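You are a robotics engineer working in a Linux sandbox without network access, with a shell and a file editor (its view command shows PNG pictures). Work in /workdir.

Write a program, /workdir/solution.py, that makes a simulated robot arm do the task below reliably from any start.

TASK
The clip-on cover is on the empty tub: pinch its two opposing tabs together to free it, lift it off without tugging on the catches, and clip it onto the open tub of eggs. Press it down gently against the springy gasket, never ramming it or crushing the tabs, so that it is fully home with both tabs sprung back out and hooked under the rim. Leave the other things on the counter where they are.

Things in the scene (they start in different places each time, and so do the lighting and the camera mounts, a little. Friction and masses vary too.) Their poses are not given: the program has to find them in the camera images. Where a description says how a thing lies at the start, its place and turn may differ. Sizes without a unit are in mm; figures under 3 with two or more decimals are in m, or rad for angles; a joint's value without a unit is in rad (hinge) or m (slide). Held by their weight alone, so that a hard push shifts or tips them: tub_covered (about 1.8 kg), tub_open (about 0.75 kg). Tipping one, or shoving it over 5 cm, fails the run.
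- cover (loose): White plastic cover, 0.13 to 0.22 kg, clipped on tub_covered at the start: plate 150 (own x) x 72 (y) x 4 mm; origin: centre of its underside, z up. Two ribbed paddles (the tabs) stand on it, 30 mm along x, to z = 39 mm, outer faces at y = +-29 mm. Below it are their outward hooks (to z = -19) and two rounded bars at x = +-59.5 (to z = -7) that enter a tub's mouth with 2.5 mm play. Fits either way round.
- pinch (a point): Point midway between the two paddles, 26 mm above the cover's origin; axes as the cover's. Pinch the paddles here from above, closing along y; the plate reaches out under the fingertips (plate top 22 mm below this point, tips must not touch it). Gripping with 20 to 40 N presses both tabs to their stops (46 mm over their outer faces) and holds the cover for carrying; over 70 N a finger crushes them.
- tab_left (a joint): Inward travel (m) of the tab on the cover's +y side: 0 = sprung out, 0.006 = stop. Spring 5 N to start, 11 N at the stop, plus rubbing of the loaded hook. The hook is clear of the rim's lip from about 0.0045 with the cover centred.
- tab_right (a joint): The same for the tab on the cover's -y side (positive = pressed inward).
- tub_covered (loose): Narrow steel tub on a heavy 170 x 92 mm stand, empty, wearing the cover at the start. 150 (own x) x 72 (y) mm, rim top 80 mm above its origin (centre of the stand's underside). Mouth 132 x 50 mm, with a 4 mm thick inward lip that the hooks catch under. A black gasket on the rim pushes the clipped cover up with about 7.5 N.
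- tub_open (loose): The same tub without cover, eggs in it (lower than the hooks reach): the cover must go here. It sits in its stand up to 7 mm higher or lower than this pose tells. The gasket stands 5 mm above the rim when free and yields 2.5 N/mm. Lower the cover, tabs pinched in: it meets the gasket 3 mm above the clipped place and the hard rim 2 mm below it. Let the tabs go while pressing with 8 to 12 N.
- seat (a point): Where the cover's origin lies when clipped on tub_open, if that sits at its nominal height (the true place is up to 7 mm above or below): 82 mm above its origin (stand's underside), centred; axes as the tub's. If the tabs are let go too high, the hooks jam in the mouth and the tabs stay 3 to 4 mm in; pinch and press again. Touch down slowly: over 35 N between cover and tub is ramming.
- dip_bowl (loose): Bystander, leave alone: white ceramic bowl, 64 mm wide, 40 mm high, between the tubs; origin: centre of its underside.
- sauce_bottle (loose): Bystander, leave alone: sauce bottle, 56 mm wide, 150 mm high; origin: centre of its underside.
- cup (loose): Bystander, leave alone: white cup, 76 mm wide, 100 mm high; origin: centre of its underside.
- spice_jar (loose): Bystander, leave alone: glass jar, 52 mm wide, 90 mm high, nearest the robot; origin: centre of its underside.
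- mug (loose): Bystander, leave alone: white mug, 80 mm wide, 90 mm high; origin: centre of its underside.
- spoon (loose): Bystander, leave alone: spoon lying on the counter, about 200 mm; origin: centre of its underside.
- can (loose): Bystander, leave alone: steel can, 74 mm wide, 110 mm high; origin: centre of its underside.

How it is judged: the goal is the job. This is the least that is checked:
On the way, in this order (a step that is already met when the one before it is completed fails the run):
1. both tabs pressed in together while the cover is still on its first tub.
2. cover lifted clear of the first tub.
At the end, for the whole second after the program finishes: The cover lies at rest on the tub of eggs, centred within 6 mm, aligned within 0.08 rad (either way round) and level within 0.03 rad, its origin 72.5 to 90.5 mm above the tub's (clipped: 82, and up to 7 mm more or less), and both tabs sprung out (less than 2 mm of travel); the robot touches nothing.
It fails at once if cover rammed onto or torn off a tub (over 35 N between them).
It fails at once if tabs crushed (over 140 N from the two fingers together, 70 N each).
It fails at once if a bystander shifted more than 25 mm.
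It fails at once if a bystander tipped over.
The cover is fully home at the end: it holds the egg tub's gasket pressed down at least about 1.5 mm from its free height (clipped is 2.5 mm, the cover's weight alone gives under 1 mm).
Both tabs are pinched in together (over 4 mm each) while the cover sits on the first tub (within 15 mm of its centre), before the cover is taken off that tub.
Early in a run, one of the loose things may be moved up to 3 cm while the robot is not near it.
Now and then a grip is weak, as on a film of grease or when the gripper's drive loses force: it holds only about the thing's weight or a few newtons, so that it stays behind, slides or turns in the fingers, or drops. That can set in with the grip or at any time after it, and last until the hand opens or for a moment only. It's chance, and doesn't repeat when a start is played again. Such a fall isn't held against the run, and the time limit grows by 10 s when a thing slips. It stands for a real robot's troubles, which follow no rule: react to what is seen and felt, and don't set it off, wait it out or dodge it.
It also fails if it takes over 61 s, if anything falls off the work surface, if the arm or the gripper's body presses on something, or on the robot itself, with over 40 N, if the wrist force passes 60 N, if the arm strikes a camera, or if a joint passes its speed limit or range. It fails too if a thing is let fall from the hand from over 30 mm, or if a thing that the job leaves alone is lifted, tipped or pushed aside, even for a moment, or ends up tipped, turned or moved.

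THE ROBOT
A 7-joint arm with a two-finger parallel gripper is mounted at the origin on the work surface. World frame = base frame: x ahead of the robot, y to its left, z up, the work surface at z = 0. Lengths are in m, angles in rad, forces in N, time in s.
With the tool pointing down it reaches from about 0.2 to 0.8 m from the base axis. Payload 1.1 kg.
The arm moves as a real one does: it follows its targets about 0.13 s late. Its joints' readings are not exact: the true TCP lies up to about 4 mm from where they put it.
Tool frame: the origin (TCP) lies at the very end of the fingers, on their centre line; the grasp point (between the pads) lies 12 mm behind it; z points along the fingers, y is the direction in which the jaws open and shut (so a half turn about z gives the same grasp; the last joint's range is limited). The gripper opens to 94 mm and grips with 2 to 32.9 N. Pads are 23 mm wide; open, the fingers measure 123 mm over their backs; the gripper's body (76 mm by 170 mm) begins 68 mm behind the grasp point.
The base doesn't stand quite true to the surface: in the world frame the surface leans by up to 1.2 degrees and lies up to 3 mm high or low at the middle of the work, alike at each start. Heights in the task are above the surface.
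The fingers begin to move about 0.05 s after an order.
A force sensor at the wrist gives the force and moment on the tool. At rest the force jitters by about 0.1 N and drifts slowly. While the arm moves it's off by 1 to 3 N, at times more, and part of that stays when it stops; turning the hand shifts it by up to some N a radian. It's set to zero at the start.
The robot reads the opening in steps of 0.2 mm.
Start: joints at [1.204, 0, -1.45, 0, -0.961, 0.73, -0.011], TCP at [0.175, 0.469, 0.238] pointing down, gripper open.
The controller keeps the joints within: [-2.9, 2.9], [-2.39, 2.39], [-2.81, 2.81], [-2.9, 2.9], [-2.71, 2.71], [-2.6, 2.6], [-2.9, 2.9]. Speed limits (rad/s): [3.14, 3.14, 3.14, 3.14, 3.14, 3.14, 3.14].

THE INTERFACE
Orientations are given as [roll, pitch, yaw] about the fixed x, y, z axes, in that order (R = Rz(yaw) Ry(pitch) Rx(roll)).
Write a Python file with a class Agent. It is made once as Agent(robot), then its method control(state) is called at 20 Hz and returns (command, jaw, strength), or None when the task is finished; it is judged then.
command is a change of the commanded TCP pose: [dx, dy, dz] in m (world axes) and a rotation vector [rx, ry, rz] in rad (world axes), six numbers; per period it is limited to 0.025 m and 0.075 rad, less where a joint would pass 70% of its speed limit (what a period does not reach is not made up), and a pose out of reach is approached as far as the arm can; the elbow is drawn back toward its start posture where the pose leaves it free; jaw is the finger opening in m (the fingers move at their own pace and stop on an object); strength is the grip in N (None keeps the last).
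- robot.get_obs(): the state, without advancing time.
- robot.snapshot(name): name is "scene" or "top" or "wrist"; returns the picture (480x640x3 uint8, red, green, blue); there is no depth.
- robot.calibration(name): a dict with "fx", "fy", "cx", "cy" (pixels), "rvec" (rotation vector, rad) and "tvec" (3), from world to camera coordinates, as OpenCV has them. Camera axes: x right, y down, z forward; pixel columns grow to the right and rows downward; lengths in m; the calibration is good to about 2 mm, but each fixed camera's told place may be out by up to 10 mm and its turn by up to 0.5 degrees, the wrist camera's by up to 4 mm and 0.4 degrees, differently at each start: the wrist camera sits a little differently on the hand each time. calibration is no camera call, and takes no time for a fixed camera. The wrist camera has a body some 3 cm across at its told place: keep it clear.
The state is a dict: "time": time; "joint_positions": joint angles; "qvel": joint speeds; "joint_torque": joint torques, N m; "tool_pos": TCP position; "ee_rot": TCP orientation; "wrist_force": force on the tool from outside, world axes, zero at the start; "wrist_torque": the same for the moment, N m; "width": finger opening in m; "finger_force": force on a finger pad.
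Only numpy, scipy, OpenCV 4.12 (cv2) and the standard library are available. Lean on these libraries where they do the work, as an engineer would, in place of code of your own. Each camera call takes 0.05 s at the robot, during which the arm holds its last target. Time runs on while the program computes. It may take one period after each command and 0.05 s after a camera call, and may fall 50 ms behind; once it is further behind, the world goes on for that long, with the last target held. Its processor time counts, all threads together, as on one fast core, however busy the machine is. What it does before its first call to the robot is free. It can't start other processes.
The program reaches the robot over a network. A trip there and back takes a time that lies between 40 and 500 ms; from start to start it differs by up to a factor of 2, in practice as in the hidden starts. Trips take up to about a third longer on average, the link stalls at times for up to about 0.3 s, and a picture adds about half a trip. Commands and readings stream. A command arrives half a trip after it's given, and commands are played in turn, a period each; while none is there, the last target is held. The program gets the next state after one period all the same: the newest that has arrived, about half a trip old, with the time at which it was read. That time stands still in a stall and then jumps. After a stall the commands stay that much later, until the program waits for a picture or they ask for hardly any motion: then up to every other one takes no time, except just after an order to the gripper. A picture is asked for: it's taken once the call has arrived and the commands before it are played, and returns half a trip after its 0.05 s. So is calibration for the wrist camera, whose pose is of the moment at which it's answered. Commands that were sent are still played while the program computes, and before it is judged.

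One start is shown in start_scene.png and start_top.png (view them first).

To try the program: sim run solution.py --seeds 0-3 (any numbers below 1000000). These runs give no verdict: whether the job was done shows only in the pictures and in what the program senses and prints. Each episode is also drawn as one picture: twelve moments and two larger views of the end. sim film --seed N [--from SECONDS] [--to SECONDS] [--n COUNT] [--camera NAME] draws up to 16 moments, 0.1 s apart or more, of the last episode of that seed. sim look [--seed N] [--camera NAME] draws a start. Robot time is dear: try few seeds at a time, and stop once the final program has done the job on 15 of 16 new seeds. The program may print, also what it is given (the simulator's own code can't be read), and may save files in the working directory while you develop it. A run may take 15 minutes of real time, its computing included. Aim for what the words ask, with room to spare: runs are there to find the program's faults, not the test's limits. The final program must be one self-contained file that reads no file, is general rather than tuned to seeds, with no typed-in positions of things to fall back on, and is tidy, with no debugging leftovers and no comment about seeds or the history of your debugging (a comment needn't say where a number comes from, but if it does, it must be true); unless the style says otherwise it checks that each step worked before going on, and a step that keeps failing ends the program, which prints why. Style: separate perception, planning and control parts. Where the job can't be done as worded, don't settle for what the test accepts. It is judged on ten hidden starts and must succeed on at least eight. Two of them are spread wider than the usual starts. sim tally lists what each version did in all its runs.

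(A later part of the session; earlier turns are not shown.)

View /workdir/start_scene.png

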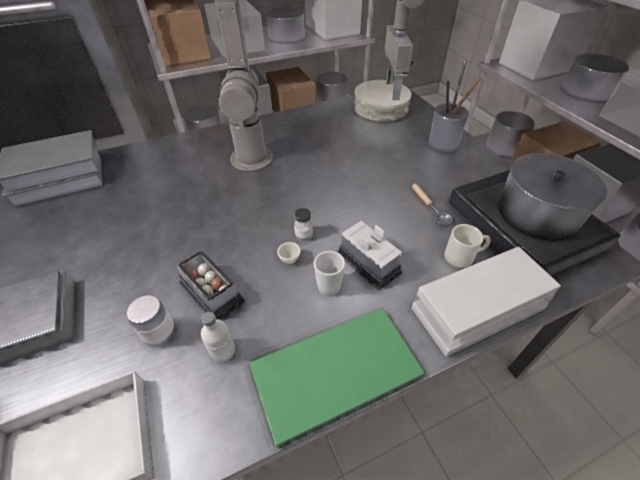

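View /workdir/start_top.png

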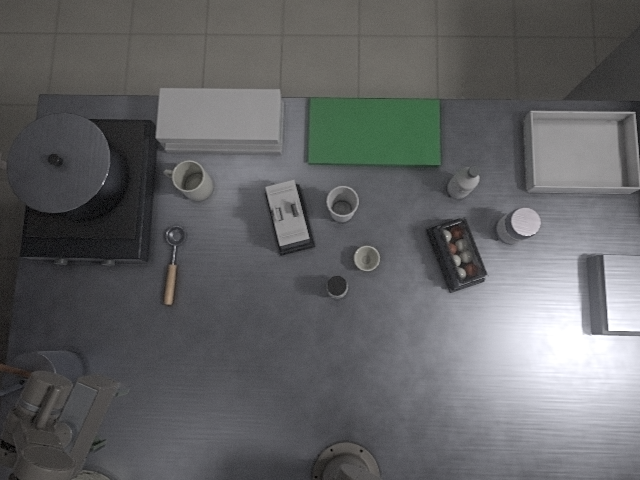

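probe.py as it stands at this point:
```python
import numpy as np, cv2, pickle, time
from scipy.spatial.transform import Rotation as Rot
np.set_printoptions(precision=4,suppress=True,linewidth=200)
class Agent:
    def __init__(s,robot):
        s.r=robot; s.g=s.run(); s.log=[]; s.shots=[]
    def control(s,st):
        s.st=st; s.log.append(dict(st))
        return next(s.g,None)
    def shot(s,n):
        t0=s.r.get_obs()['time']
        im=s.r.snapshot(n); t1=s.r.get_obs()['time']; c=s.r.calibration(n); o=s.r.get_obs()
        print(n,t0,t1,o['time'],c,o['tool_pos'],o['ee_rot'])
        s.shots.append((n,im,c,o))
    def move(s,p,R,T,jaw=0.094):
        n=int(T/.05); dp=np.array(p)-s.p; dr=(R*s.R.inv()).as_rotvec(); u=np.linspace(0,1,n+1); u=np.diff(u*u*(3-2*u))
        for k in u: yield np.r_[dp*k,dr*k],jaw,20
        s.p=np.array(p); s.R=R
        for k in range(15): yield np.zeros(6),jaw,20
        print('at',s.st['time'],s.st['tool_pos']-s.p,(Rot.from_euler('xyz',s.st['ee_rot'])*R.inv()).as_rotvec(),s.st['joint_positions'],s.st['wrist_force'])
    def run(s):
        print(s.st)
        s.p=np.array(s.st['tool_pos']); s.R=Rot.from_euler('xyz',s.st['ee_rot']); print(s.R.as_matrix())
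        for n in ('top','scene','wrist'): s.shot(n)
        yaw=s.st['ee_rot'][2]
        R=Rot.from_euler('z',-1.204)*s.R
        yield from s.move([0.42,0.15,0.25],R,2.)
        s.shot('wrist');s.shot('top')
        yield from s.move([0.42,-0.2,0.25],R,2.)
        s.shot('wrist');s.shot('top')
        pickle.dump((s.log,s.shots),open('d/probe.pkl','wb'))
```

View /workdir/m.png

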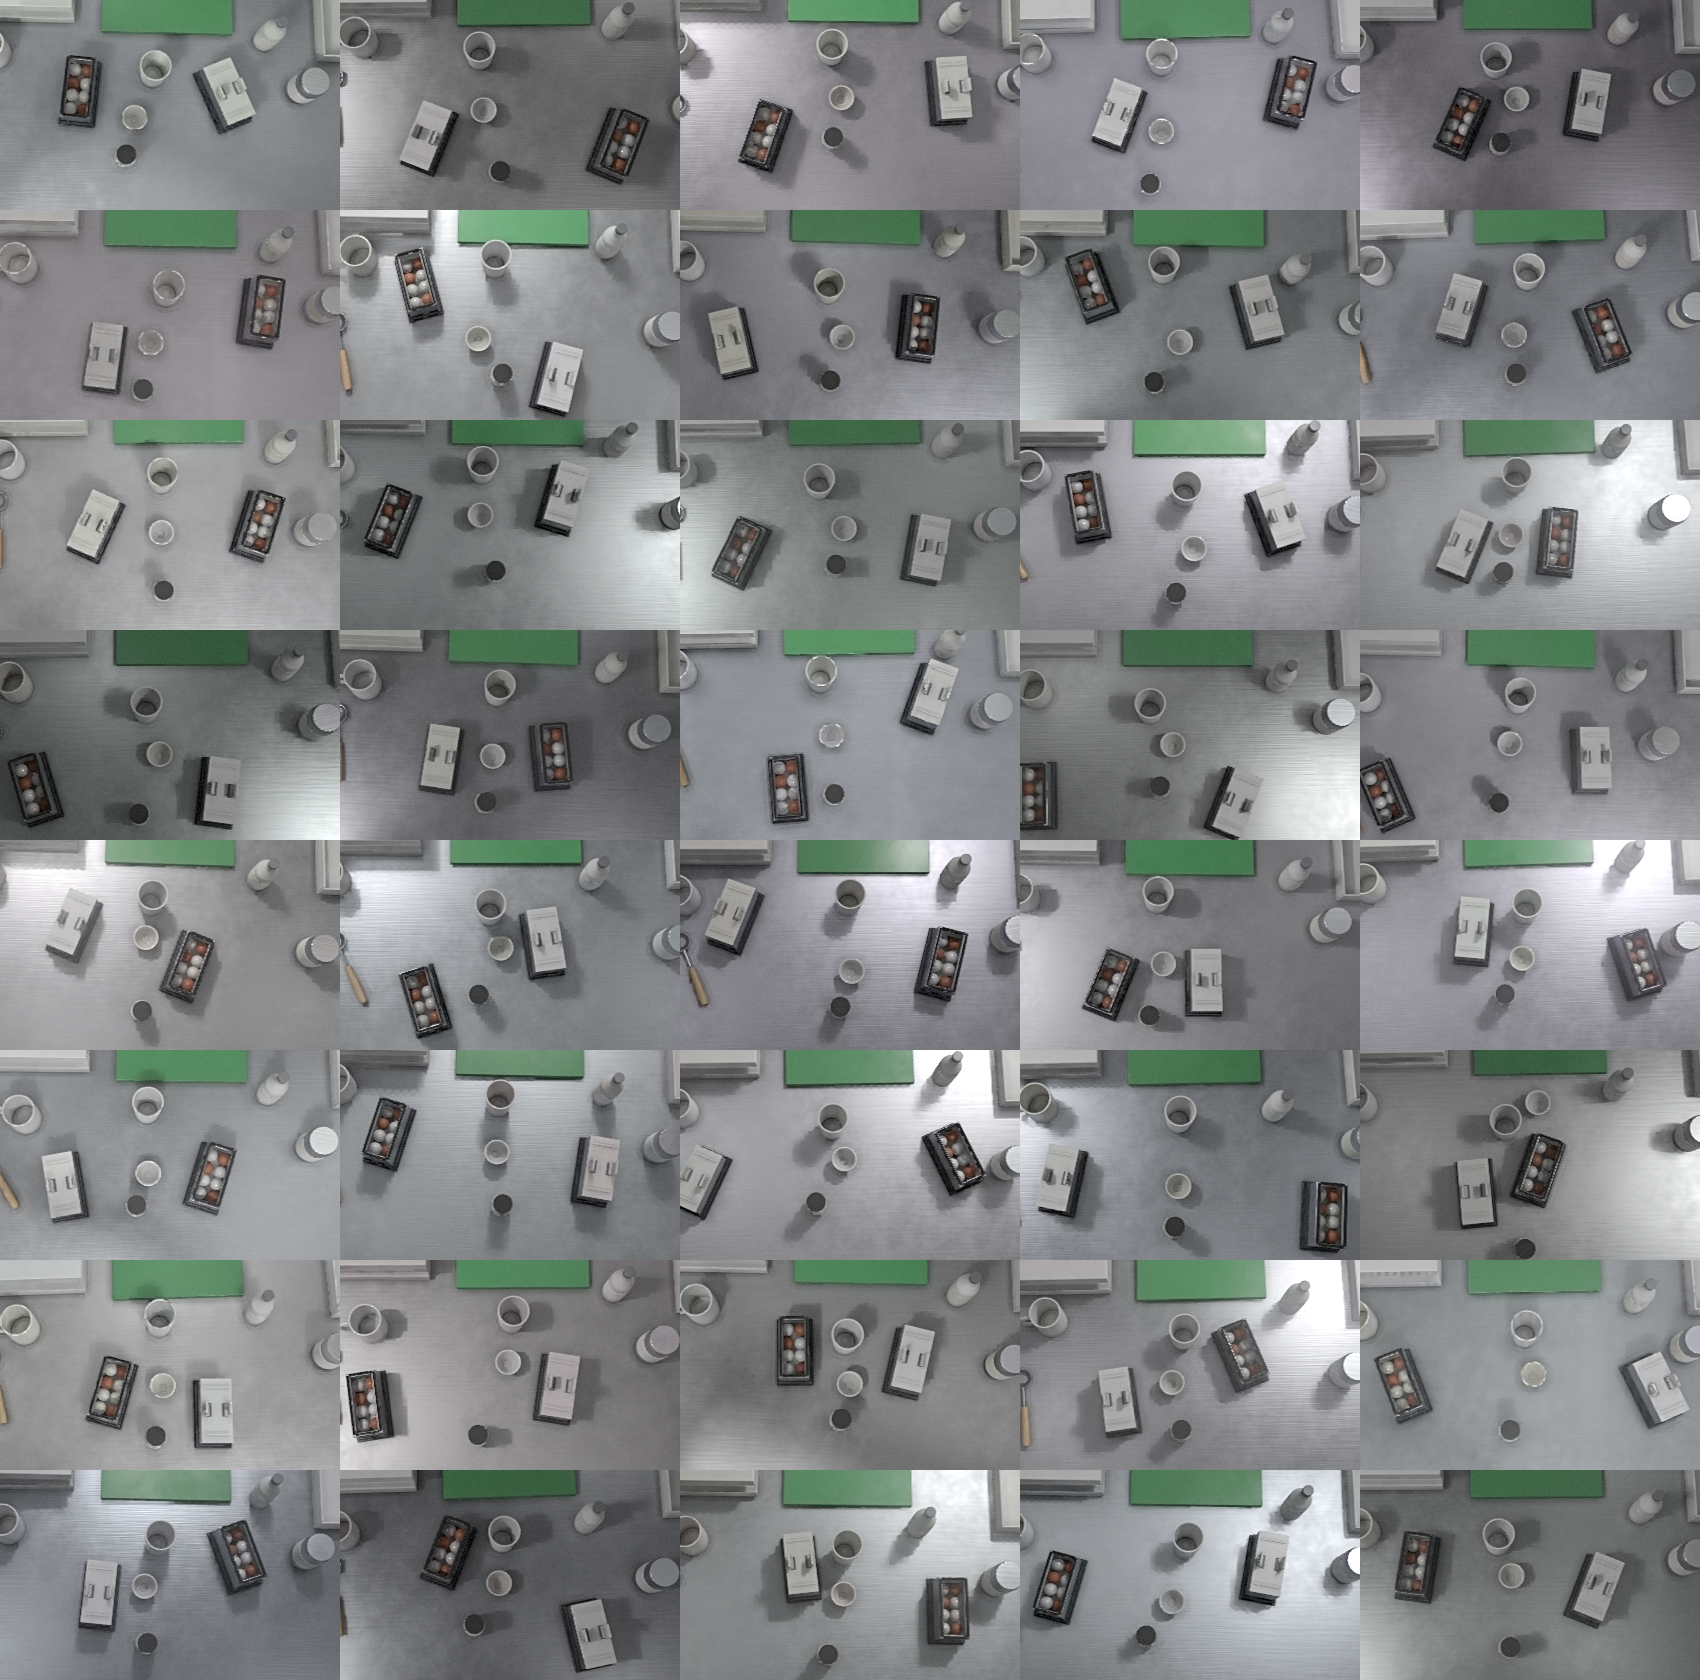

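```bash
cd /workdir; cat > coarse.py <<'E'
import numpy as np, cv2
from scipy.spatial.transform import Rotation as Rot
class Camera:
    def __init__(s,c):
        s.K=np.array([[c['fx'],0,c['cx']],[0,c['fy'],c['cy']],[0,0,1.]])
        s.R=Rot.from_rotvec(c['rvec']).as_matrix(); s.t=np.array(c['tvec'],float); s.centre=-s.R.T@s.t
    def project(s,P):
        q=(P@s.R.T+s.t)@s.K.T
        return q[...,:2]/q[...,2:]
CELL=0.0025
def rectify(img,cam,z,yaw,centre,size):
    c,s=np.cos(yaw),np.sin(yaw)
    A=np.array([[c,-s],[s,c]])*CELL
    o=np.array(centre)-A@[(size-1)/2]*np.ones(2) if 0 else np.array(centre)-A@np.full(2,(size-1)/2)
    G=np.array([[*A[0],o[0]],[*A[1],o[1]],[0,0,z]])
    M=cam.R@G; M[:,2]+=cam.t
    return cv2.warpPerspective(img,cam.K@M,(size,size),flags=cv2.INTER_LINEAR|cv2.WARP_INVERSE_MAP,borderMode=cv2.BORDER_REPLICATE),A,o
def box(im,x,y,w,h):
    b=cv2.blur(im,(max(1,round(w/CELL))|1,max(1,round(h/CELL))|1))
    return lambda sx,sy: np.roll(b,(-round(sy*y/CELL),-round(sx*x/CELL)),(0,1))
def search(rgb,cam,z=0.085):
    f=rgb.astype(np.float32)
    L=np.log(f.mean(2)+10); red=np.clip(((f[...,0]-f[...,1:].max(2))/(f[...,0]+15)-0.1)*5,0,1)
    best={'cover':[], 'tub':[]}
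    for yaw in np.radians(np.arange(-90,90,5)):
        l,A,o=rectify(L,cam,z,yaw,(0.5,0),360); r=rectify(red,cam,z,yaw,(0.5,0),360)[0]
        gx=cv2.Sobel(l,-1,1,0,scale=.25); gy=cv2.Sobel(l,-1,0,1,scale=.25)
        sat=lambda g: np.abs(g)/(np.abs(g)+0.08)
        ex=sat(cv2.blur(gx,(1,7))); ey=sat(cv2.blur(gy,(7,1)))
        side=box(ey,0,.036,.14,0); end=box(ex,.075,0,0,.06)
        outline=(side(0,1)+side(0,-1)+end(1,0)+end(-1,0))/4
        rough=sat(np.hypot(gx,gy))
        flat=box(rough,.047,0,.04,.055); mid=box(rough,0,0,.03,.055)(0,0)
        inner=box(l,.047,0,.04,.055); inner=np.minimum(inner(1,0),inner(-1,0))
        so=box(l,0,.042,.14,.005); eo=box(l,.081,0,.005,.06)
        dark=np.minimum(so(0,1),so(0,-1))*.5+np.minimum(eo(1,0),eo(-1,0))*.5
        cover=outline-0.5*(flat(1,0)+flat(-1,0))+0.3*mid+0.5*np.clip(inner-dark,-1,.6)
        si=box(l,0,.032,.14,.005); ei=box(l,.071,0,.005,.06)
        ring=(si(0,1)+si(0,-1)+ei(1,0)+ei(-1,0))/4
        eggs=box(r,.03,0,.06,.045)
        eggs=np.minimum(np.minimum(eggs(1,0),eggs(-1,0)),.15)/.15
        tub=outline+np.clip(box(l,0,0,.22,.15)(0,0)-ring,-1,.6)+0.5*eggs
        for k,sc in (('cover',cover),('tub',tub)):
            sc[:35]=sc[-35:]=sc[:,:35]=sc[:,-35:]=-9
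            for _ in range(2):
                _,v,_,p=cv2.minMaxLoc(sc); best[k].append((v,*(o+A@p),yaw)); cv2.circle(sc,p,30,-9,-1)
    return {k:np.array(sorted(v,reverse=True)) for k,v in best.items()}
if __name__=='__main__':
    import pickle,time
    cam=Camera(pickle.load(open('d/probe.pkl','rb'))[1][0][2]); out=[]
    for i in range(1,41):
        im=cv2.imread(f'tops/{i}.png'); t=time.process_time(); b=search(im[...,::-1],cam); t=time.process_time()-t
        s=f'{i} {t:.2f}'
        for k,v in b.items():
            oth=v[np.hypot(*(v[:,1:3]-v[0,1:3]).T)>.05][0]; s+=f' {k} {v[0].round(2)} next {oth[0]:.2f}'
            P=Rot.from_euler('z',v[0,3]).apply([[.075,.036,0],[-.075,.036,0],[-.075,-.036,0],[.075,-.036,0]])+[*v[0,1:3],.085]
            cv2.polylines(im,[cam.project(P).round().astype(np.int32)],1,(0,0,255) if k=='tub' else (0,255,0))
        print(s); out.append(im[130:340,190:530])
    cv2.imwrite('m.png',np.vstack([np.hstack(out[i:i+5]) for i in range(0,40,5)]))
E
python3 coarse.py
```

View /workdir/m.png

```text
1 0.34 cover [ 1.04  0.59 -0.19  0.44] next 0.59 tub [ 1.96  0.6   0.17 -0.09] next 0.90
2 0.33 cover [ 1.13  0.48  0.15 -0.35] next 0.66 tub [ 1.86  0.47 -0.32 -0.44] next 1.10
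3 0.31 cover [ 0.96  0.6  -0.3   0.09] next 0.70 tub [ 1.82  0.48  0.16 -0.26] next 0.98
4 0.32 cover [ 1.08  0.54  0.12 -0.35] next 0.65 tub [ 1.94  0.61 -0.3  -0.26] next 1.02
5 0.31 cover [ 1.12  0.57 -0.19 -0.17] next 0.64 tub [ 1.84  0.5   0.11 -0.35] next 1.01
6 0.30 cover [ 1.01  0.46  0.11 -0.09] next 0.65 tub [ 1.85  0.58 -0.28 -0.17] next 0.90
7 0.31 cover [ 1.05  0.41 -0.16 -0.26] next 0.75 tub [1.79 0.62 0.16 0.26] next 1.02
8 0.30 cover [1.07 0.49 0.23 0.26] next 0.66 tub [ 1.73  0.52 -0.21 -0.26] next 1.09
9 0.31 cover [ 1.04  0.58 -0.22  0.26] next 0.60 tub [1.74 0.61 0.18 0.35] next 0.95
10 0.29 cover [ 1.02  0.57  0.12 -0.26] next 0.65 tub [ 1.79  0.52 -0.23  0.35] next 0.83
11 0.26 cover [ 1.07  0.56  0.14 -0.44] next 0.62 tub [ 1.84  0.57 -0.27 -0.35] next 0.99
12 0.31 cover [ 0.91  0.64 -0.18 -0.26] next 0.74 tub [ 1.77  0.57  0.24 -0.35] next 1.26
13 0.32 cover [ 1.04  0.51 -0.24 -0.17] next 0.59 tub [ 1.28  0.49  0.22 -0.44] next 0.90
14 0.32 cover [ 0.89  0.59 -0.26  0.35] next 0.67 tub [1.76 0.58 0.2  0.26] next 1.17
15 0.33 cover [ 1.    0.51  0.11 -0.35] next 0.62 tub [ 1.31  0.52 -0.12 -0.09] next 0.83
16 0.32 cover [ 0.99  0.43 -0.17 -0.17] next 0.68 tub [1.69 0.43 0.28 0.35] next 1.19
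17 0.31 cover [ 1.13  0.5   0.12 -0.09] next 0.67 tub [ 1.59  0.51 -0.16  0.09] next 0.84
18 0.30 cover [ 0.99  0.66 -0.25 -0.35] next 0.58 tub [1.89 0.42 0.1  0.09] next 1.05
19 0.33 cover [ 0.93  0.4  -0.16 -0.44] next 0.58 tub [1.26 0.41 0.32 0.09] next 1.18
20 0.33 cover [ 1.   0.5 -0.2  0. ] next 0.54 tub [1.57 0.41 0.3  0.44] next 0.74
21 0.33 cover [ 0.93  0.61  0.19 -0.35] next 0.62 tub [ 1.77  0.51 -0.1  -0.35] next 0.81
22 0.31 cover [ 1.01  0.57 -0.13  0.17] next 0.68 tub [1.88 0.43 0.15 0.26] next 0.98
23 0.33 cover [ 1.01  0.63  0.24 -0.35] next 0.66 tub [ 1.96  0.52 -0.28 -0.26] next 1.02
24 0.33 cover [ 1.11  0.47 -0.09  0.  ] next 0.73 tub [ 1.87  0.46  0.14 -0.26] next 0.97
25 0.33 cover [ 1.    0.59  0.09 -0.09] next 0.66 tub [ 1.11  0.52 -0.32  0.35] next 0.81
26 0.33 cover [1.1  0.48 0.21 0.17] next 0.60 tub [ 1.67  0.51 -0.15 -0.26] next 0.85
27 0.30 cover [ 0.96  0.53 -0.26 -0.17] next 0.65 tub [ 1.64  0.61  0.25 -0.26] next 1.10
28 0.33 cover [ 0.87  0.5   0.31 -0.44] next 0.69 tub [ 1.97  0.56 -0.31  0.44] next 1.17
29 0.34 cover [ 0.94  0.5   0.26 -0.17] next 0.67 tub [ 1.56  0.41 -0.36  0.  ] next 1.23
30 0.37 cover [1.15 0.47 0.08 0.09] next 0.65 tub [ 1.75  0.51 -0.07 -0.35] next 0.97
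31 0.36 cover [ 0.95  0.45 -0.15  0.09] next 0.63 tub [ 1.78  0.5   0.09 -0.26] next 0.97
32 0.33 cover [ 1.07  0.51 -0.17 -0.17] next 0.63 tub [1.7  0.46 0.29 0.17] next 0.86
33 0.31 cover [ 1.01  0.58 -0.2  -0.26] next 0.64 tub [1.74 0.6  0.08 0.  ] next 0.89
34 0.31 cover [1.03 0.47 0.12 0.17] next 0.68 tub [ 1.11  0.59 -0.18  0.35] next 0.78
35 0.31 cover [ 0.96  0.51 -0.36  0.44] next 0.43 tub [1.38 0.51 0.26 0.44] next 0.76
36 0.32 cover [ 1.04  0.51  0.12 -0.09] next 0.67 tub [ 1.57  0.61 -0.22  0.35] next 0.88
37 0.32 cover [ 1.06  0.42 -0.24  0.26] next 0.63 tub [ 1.76  0.62  0.1  -0.35] next 0.88
38 0.29 cover [0.98 0.58 0.07 0.09] next 0.60 tub [ 1.42  0.47 -0.28  0.  ] next 0.92
39 0.29 cover [ 0.95  0.59 -0.24 -0.17] next 0.65 tub [ 1.77  0.53  0.27 -0.26] next 1.29
40 0.32 cover [ 1.03  0.53 -0.21 -0.35] next 0.60 tub [ 1.38  0.58  0.23 -0.09] next 0.88
```

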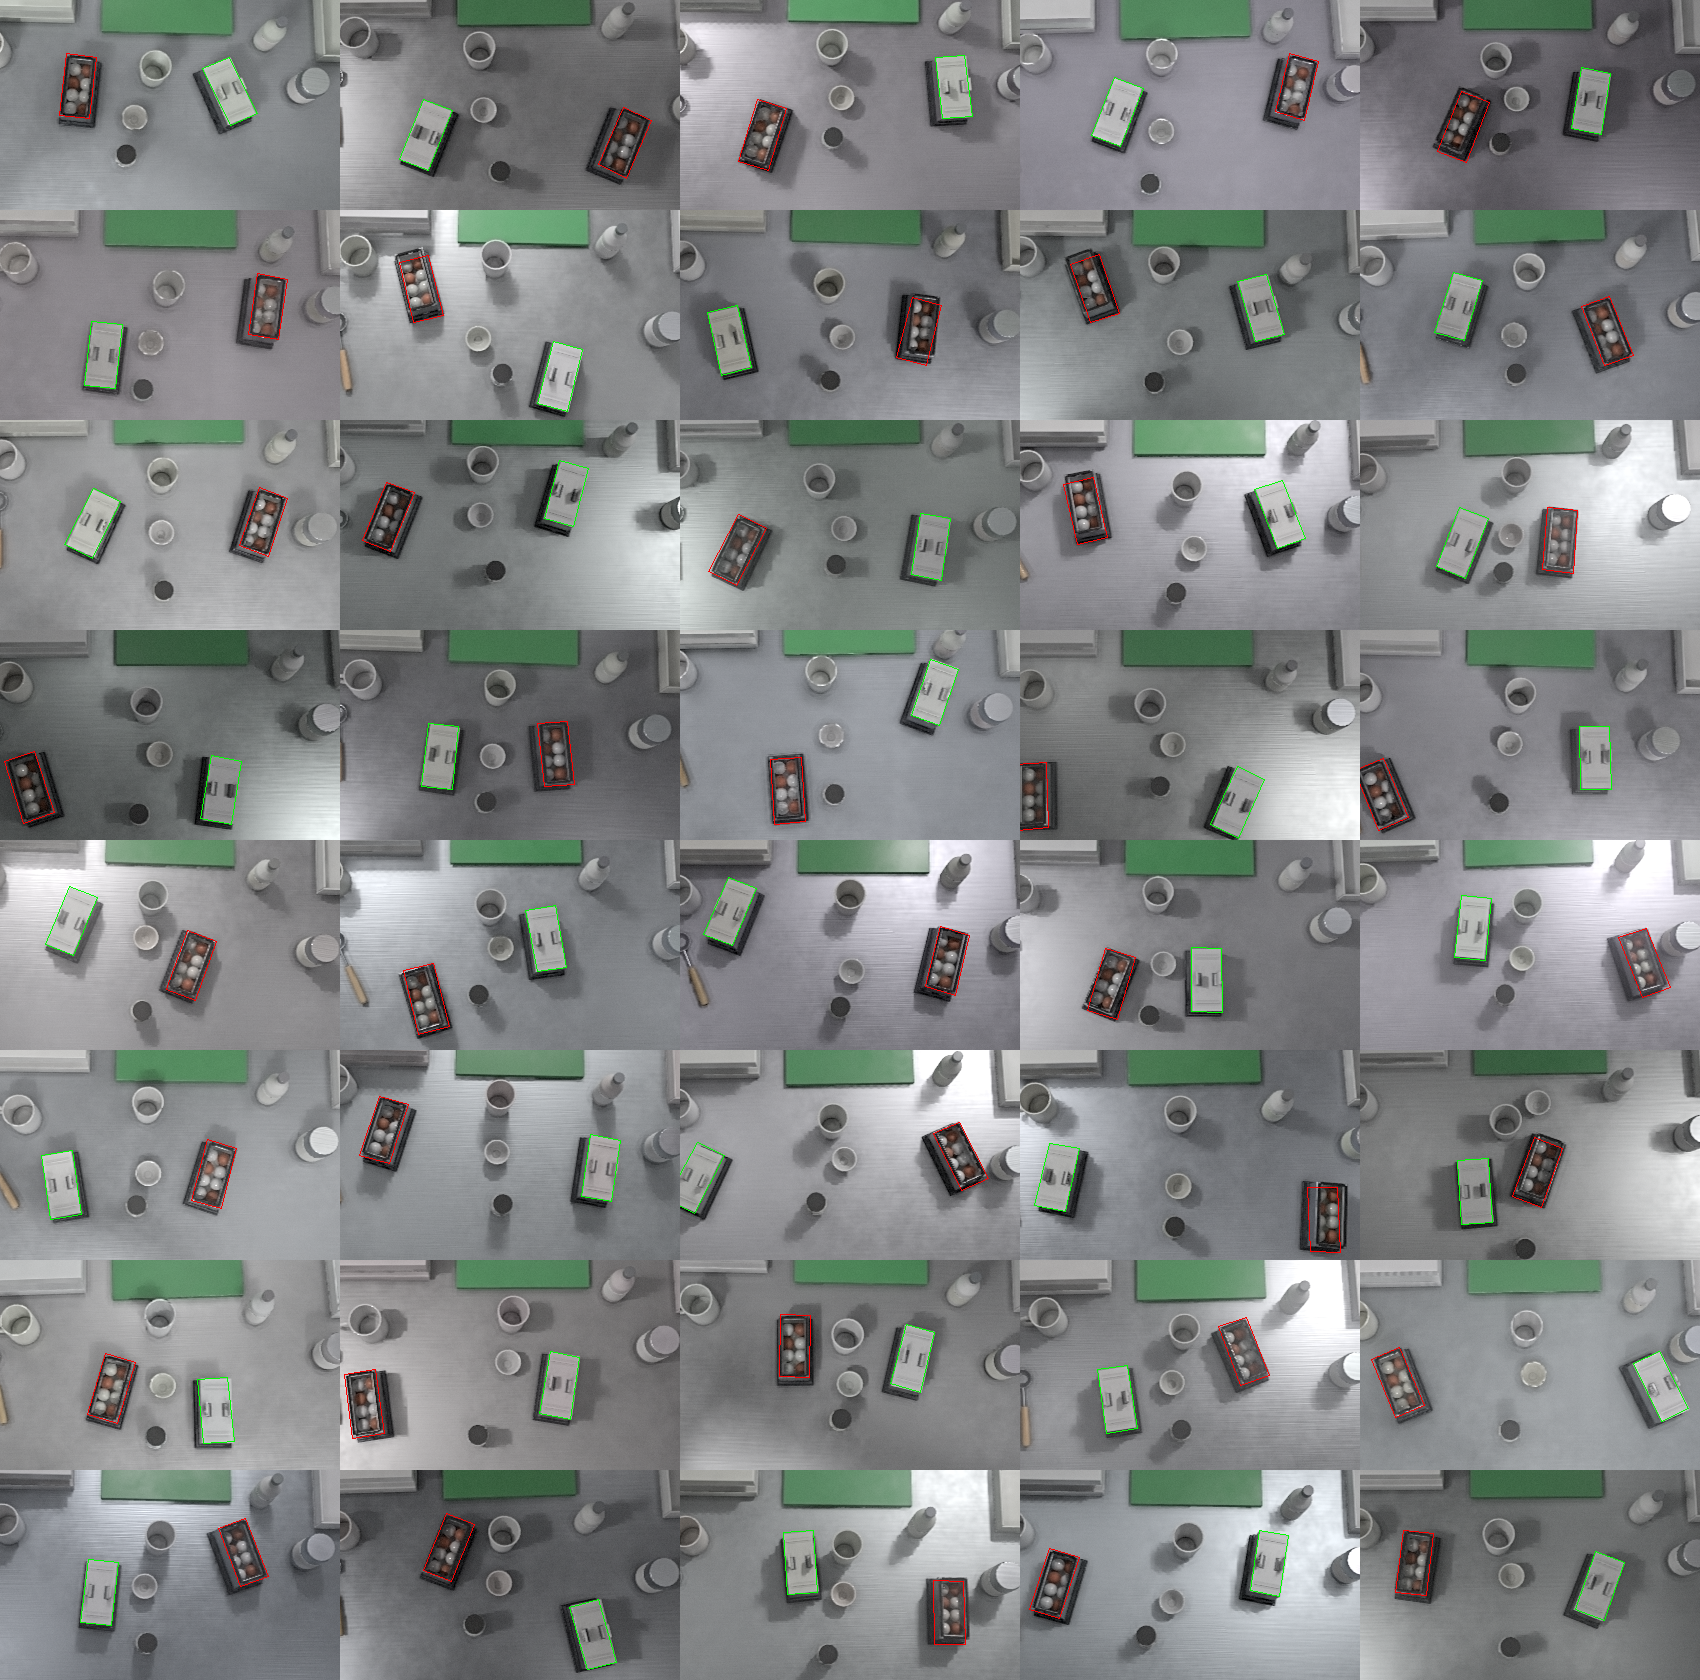

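```bash
cd /workdir; python3 - <<'E'
c=open('coarse.py').read().split("if __name__")[0]
p=open('probe.py').read().split("    def run(s)")[0].replace("print(n,t0,t1,o['time'],c,o['tool_pos'],o['ee_rot'])","print(n,t0,t1,o['time'])")
open('probe2.py','w').write(c+p+'''    def run(s):
        s.p=np.array(s.st['tool_pos']); s.R=Rot.from_euler('xyz',s.st['ee_rot'])
        s.shot('top'); b=search(s.shots[0][1],Camera(s.shots[0][2]))
        for k in ('tub','cover'):
            _,x,y,a=b[k][0]; print(k,b[k][0])
            R=Rot.from_euler('xyz',[np.pi,0,np.pi+a]); e=np.array([np.cos(a),np.sin(a),0])
            yield from s.move(np.array([x,y,.24])-.042*e,R,2.)
            s.shot('wrist')
            yield from s.move(np.array([x,y,.15]),R,.8)
            s.shot('wrist')
            yield from s.move(np.array([x,y,.24])-.042*e,R,.8)
        pickle.dump((s.log,s.shots),open('d/p2_%d.pkl'%(b['tub'][0][1]*1000),'wb'))
''')
E
sim run probe2.py --seeds 1,25,16,28; ls d
```

```text
seed 1: ran (14.27 s, 0.28 s of it while the program computed)
  peaks (forces smoothed over 0.04 s; joint_speed as a share of its limit): {'wrist_N': 0.81, 'joint_speed': 0.29}
  printed:
    top 0.0 0.1 0.1
    tub [ 1.9602  0.5965  0.171  -0.0873]
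    at 3.1417 [0.     0.0007 0.0009] [ 0.0006 -0.0016  0.    ] [ 0.2971  0.2283 -1.216   0.0001 -0.8742  0.8214  0.3843] [-0.9033  0.3739 -0.1709]
    wrist 3.1417 3.2833 3.35
    at 4.9 [0.0003 0.0002 0.0006] [-0.0007 -0.0019 -0.0002] [ 0.2715  0.3676 -1.243  -0.0012 -0.7902  0.7392  0.359 ] [-1.0922  0.2011 -0.0001]
    wrist 4.9 5.0333 5.1
    at 6.65 [-0.      0.0002  0.0006] [-0.0008 -0.0013 -0.    ] [ 0.2971  0.2285 -1.2161 -0.0012 -0.8748  0.8211  0.3843] [-0.8696  0.312  -0.1484]
    cover [ 1.0404  0.5927 -0.1899  0.4363]
    at 9.3917 [0.0001 0.0005 0.0009] [ 0.0006 -0.0017  0.0001] [-0.3671  0.2582 -1.1836  0.0012 -0.8623  0.8362 -0.8033] [-0.4969  0.1186  0.0469]
    wrist 9.3917 9.5417 9.6
    at 11.15 [0.0004 0.0005 0.0007] [ 0.0007 -0.002   0.0002] [-0.3183  0.3722 -1.2376  0.0013 -0.7879  0.7422 -0.7549] [-0.1959  0.0166 -0.2733]
    wrist 11.15 11.3 11.3583
    at 12.9083 [-0.      0.0003  0.0008] [ 0.0008 -0.0013 -0.0003] [-0.3674  0.2586 -1.1831  0.0013 -0.8633  0.8357 -0.8033] [-0.4846  0.0558  0.2119]
seed 25: ran (14.12 s, 0.28 s of it while the program computed)
  peaks (forces smoothed over 0.04 s; joint_speed as a share of its limit): {'wrist_N': 1.3, 'joint_speed': 0.5}
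  printed:
    top 0.0 0.1 0.1
    tub [ 1.1293  0.4856 -0.3183  0.2618]
    at 3.1333 [-0.0259  0.0759  0.0006] [-0.0006 -0.0011  0.0001] [-0.5543 -0.0295 -1.4738  0.0001 -0.9736  0.7224 -0.8161] [-0.249   0.1369  0.3192]
    wrist 3.1333 3.25 3.3
    at 4.85 [-0.0254  0.0763  0.0006] [ 0.0006 -0.0018  0.0003] [-0.4952  0.0873 -1.5497  0.0014 -0.8862  0.6172 -0.7574] [-0.3931  0.1659  0.516 ]
    wrist 4.85 4.975 5.0167
    at 6.5583 [-0.0256  0.0761  0.0005] [ 0.0007 -0.0017 -0.0002] [-0.5548 -0.0292 -1.4739  0.0015 -0.9729  0.7229 -0.8162] [-0.4446  0.4988  0.1245]
    cover [ 1.0059  0.5769  0.0899 -0.0873]
    at 9.3167 [-0.0257  0.076   0.0007] [ 0.0001 -0.0016 -0.0003] [ 0.3119  0.1015 -1.348  -0.0004 -0.9227  0.7678  0.3994] [0.1799 0.283  0.2716]
    wrist 9.3167 9.4667 9.5
    at 11.0583 [-0.0254  0.0761  0.0005] [-0.0003 -0.0018 -0.0001] [ 0.2838  0.2419 -1.3865 -0.0008 -0.8334  0.6781  0.3712] [-0.4471  0.3096  0.0358]
    wrist 11.0583 11.1667 11.2167
    at 12.7667 [-0.0257  0.0761  0.0005] [-0.0003 -0.0016  0.0001] [ 0.3123  0.1022 -1.3477 -0.0008 -0.9229  0.7675  0.3994] [-0.1669  0.1895  0.1214]
seed 16: ran (14.34 s, 0.28 s of it while the program computed)
  peaks (forces smoothed over 0.04 s; joint_speed as a share of its limit): {'wrist_N': 1.47, 'joint_speed': 0.25}
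  printed:
    top 0.0 0.1083 0.1083
    tub [1.8349 0.4372 0.3004 0.3491]
    at 3.15 [0.0001 0.0004 0.0008] [ 0.001  -0.0013 -0.0003] [ 0.6132 -0.0286 -1.4728  0.0001 -0.9727  0.7231  0.2645] [-0.3628 -0.0028 -0.3196]
    wrist 3.15 3.3 3.3583
    at 4.9167 [0.0004 0.0002 0.0007] [ 0.     -0.002  -0.0001] [ 0.5927  0.117  -1.5191 -0.0011 -0.8756  0.6282  0.2439] [-0.7616 -0.0855 -0.1402]
    wrist 4.9167 5.0667 5.1167
    at 6.675 [0.0002 0.0002 0.0007] [ 0.     -0.0018 -0.0001] [ 0.6136 -0.0287 -1.4731 -0.0011 -0.9726  0.7231  0.2645] [-0.8468  0.1519 -0.1452]
    cover [ 1.0035  0.4273 -0.1458 -0.1745]
    at 9.425 [0.     0.0007 0.0008] [-0.0002 -0.0016  0.0004] [-0.3563 -0.2554 -1.6638  0.0003 -1.0659  0.6658 -0.182 ] [-0.5364  0.4477 -0.0098]
    wrist 9.425 9.5667 9.6417
    at 11.1917 [0.0004 0.0004 0.0008] [-0.0003 -0.002   0.0001] [-0.3397 -0.1069 -1.7325  0.0004 -0.9544  0.5597 -0.1652] [-0.6216  0.2449  0.1603]
    wrist 11.1917 11.35 11.4083
    at 12.95 [0.     0.0005 0.0006] [-0.0002 -0.0015 -0.0001] [-0.3567 -0.2554 -1.6642  0.0003 -1.0645  0.6668 -0.1821] [-0.7671  0.4036 -0.127 ]
seed 28: ran (14.07 s, 0.28 s of it while the program computed)
  peaks (forces smoothed over 0.04 s; joint_speed as a share of its limit): {'wrist_N': 1.14, 'joint_speed': 0.55}
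  printed:
    top 0.0 0.0917 0.0917
    tub [ 1.9512  0.5582 -0.3052  0.4363]
    at 3.1167 [-0.0376  0.0858  0.0006] [-0.0005 -0.0011  0.    ] [-0.4667  0.1043 -1.3453  0.0001 -0.9218  0.7689 -0.903 ] [-0.2088 -0.2294  0.0668]
    wrist 3.1167 3.25 3.2917
    at 4.8417 [-0.0371  0.0863  0.0005] [ 0.0008 -0.0019  0.0003] [-0.4081  0.2127 -1.4185  0.0015 -0.8435  0.6656 -0.8448] [-0.1699 -0.2211  0.4902]
    wrist 4.8417 4.9667 5.0083
    at 6.55 [-0.0374  0.0861  0.0005] [ 0.0009 -0.0016 -0.0003] [-0.4672  0.1048 -1.345   0.0015 -0.9221  0.7687 -0.9031] [ 0.0426 -0.1951  0.1387]
    cover [ 0.9486  0.5004  0.335  -0.4363]
    at 9.3083 [-0.0373  0.0846  0.0007] [-0.0006 -0.0013 -0.    ] [ 0.792   0.3103 -1.126  -0.0014 -0.8432  0.8616  1.2282] [-0.5303 -0.1423  0.0338]
    wrist 9.3083 9.4333 9.4667
    at 11.0167 [-0.0368  0.0846  0.0005] [-0.0006 -0.002  -0.0003] [ 0.7285  0.3805 -1.2282 -0.0018 -0.7851  0.7468  1.1652] [-0.4467 -0.1323  0.2975]
    wrist 11.0167 11.1417 11.1833
    at 12.7333 [-0.0375  0.0846  0.0005] [-0.0015 -0.0011  0.0004] [ 0.7925  0.3108 -1.1258 -0.0018 -0.8436  0.8617  1.2282] [-0.3762 -0.2036  0.2932]
seed 1 drawn, picture: /workdir/pics/film_5_1.png
seed 16 drawn, picture: /workdir/pics/film_5_16.png
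seed 25 drawn, picture: /workdir/pics/film_5_25.png
seed 28 drawn, picture: /workdir/pics/film_5_28.png
4 run
p2_437.pkl
p2_485.pkl
p2_558.pkl
p2_596.pkl
probe.pkl
```

```bash
cd /workdir; python3 -c "
import cv2,numpy as np,pickle
rows=[]
for f in (596,437):
  l,s=pickle.load(open(f'd/p2_{f}.pkl','rb'))
  rows.append(np.hstack([cv2.resize(x[1][:330,200:440,::-1],None,fx=2,fy=2,interpolation=cv2.INTER_CUBIC) for x in s[1:]]))
cv2.imwrite('m.png',np.vstack(rows))
rows=[]
for f in (485,558):
  l,s=pickle.load(open(f'd/p2_{f}.pkl','rb'))
  rows.append(np.hstack([x[1][:330,120:600,::-1] for x in s[1:]]))
cv2.imwrite('m2.png',np.vstack(rows))
"
```

View /workdir/m.png

View /workdir/m2.png

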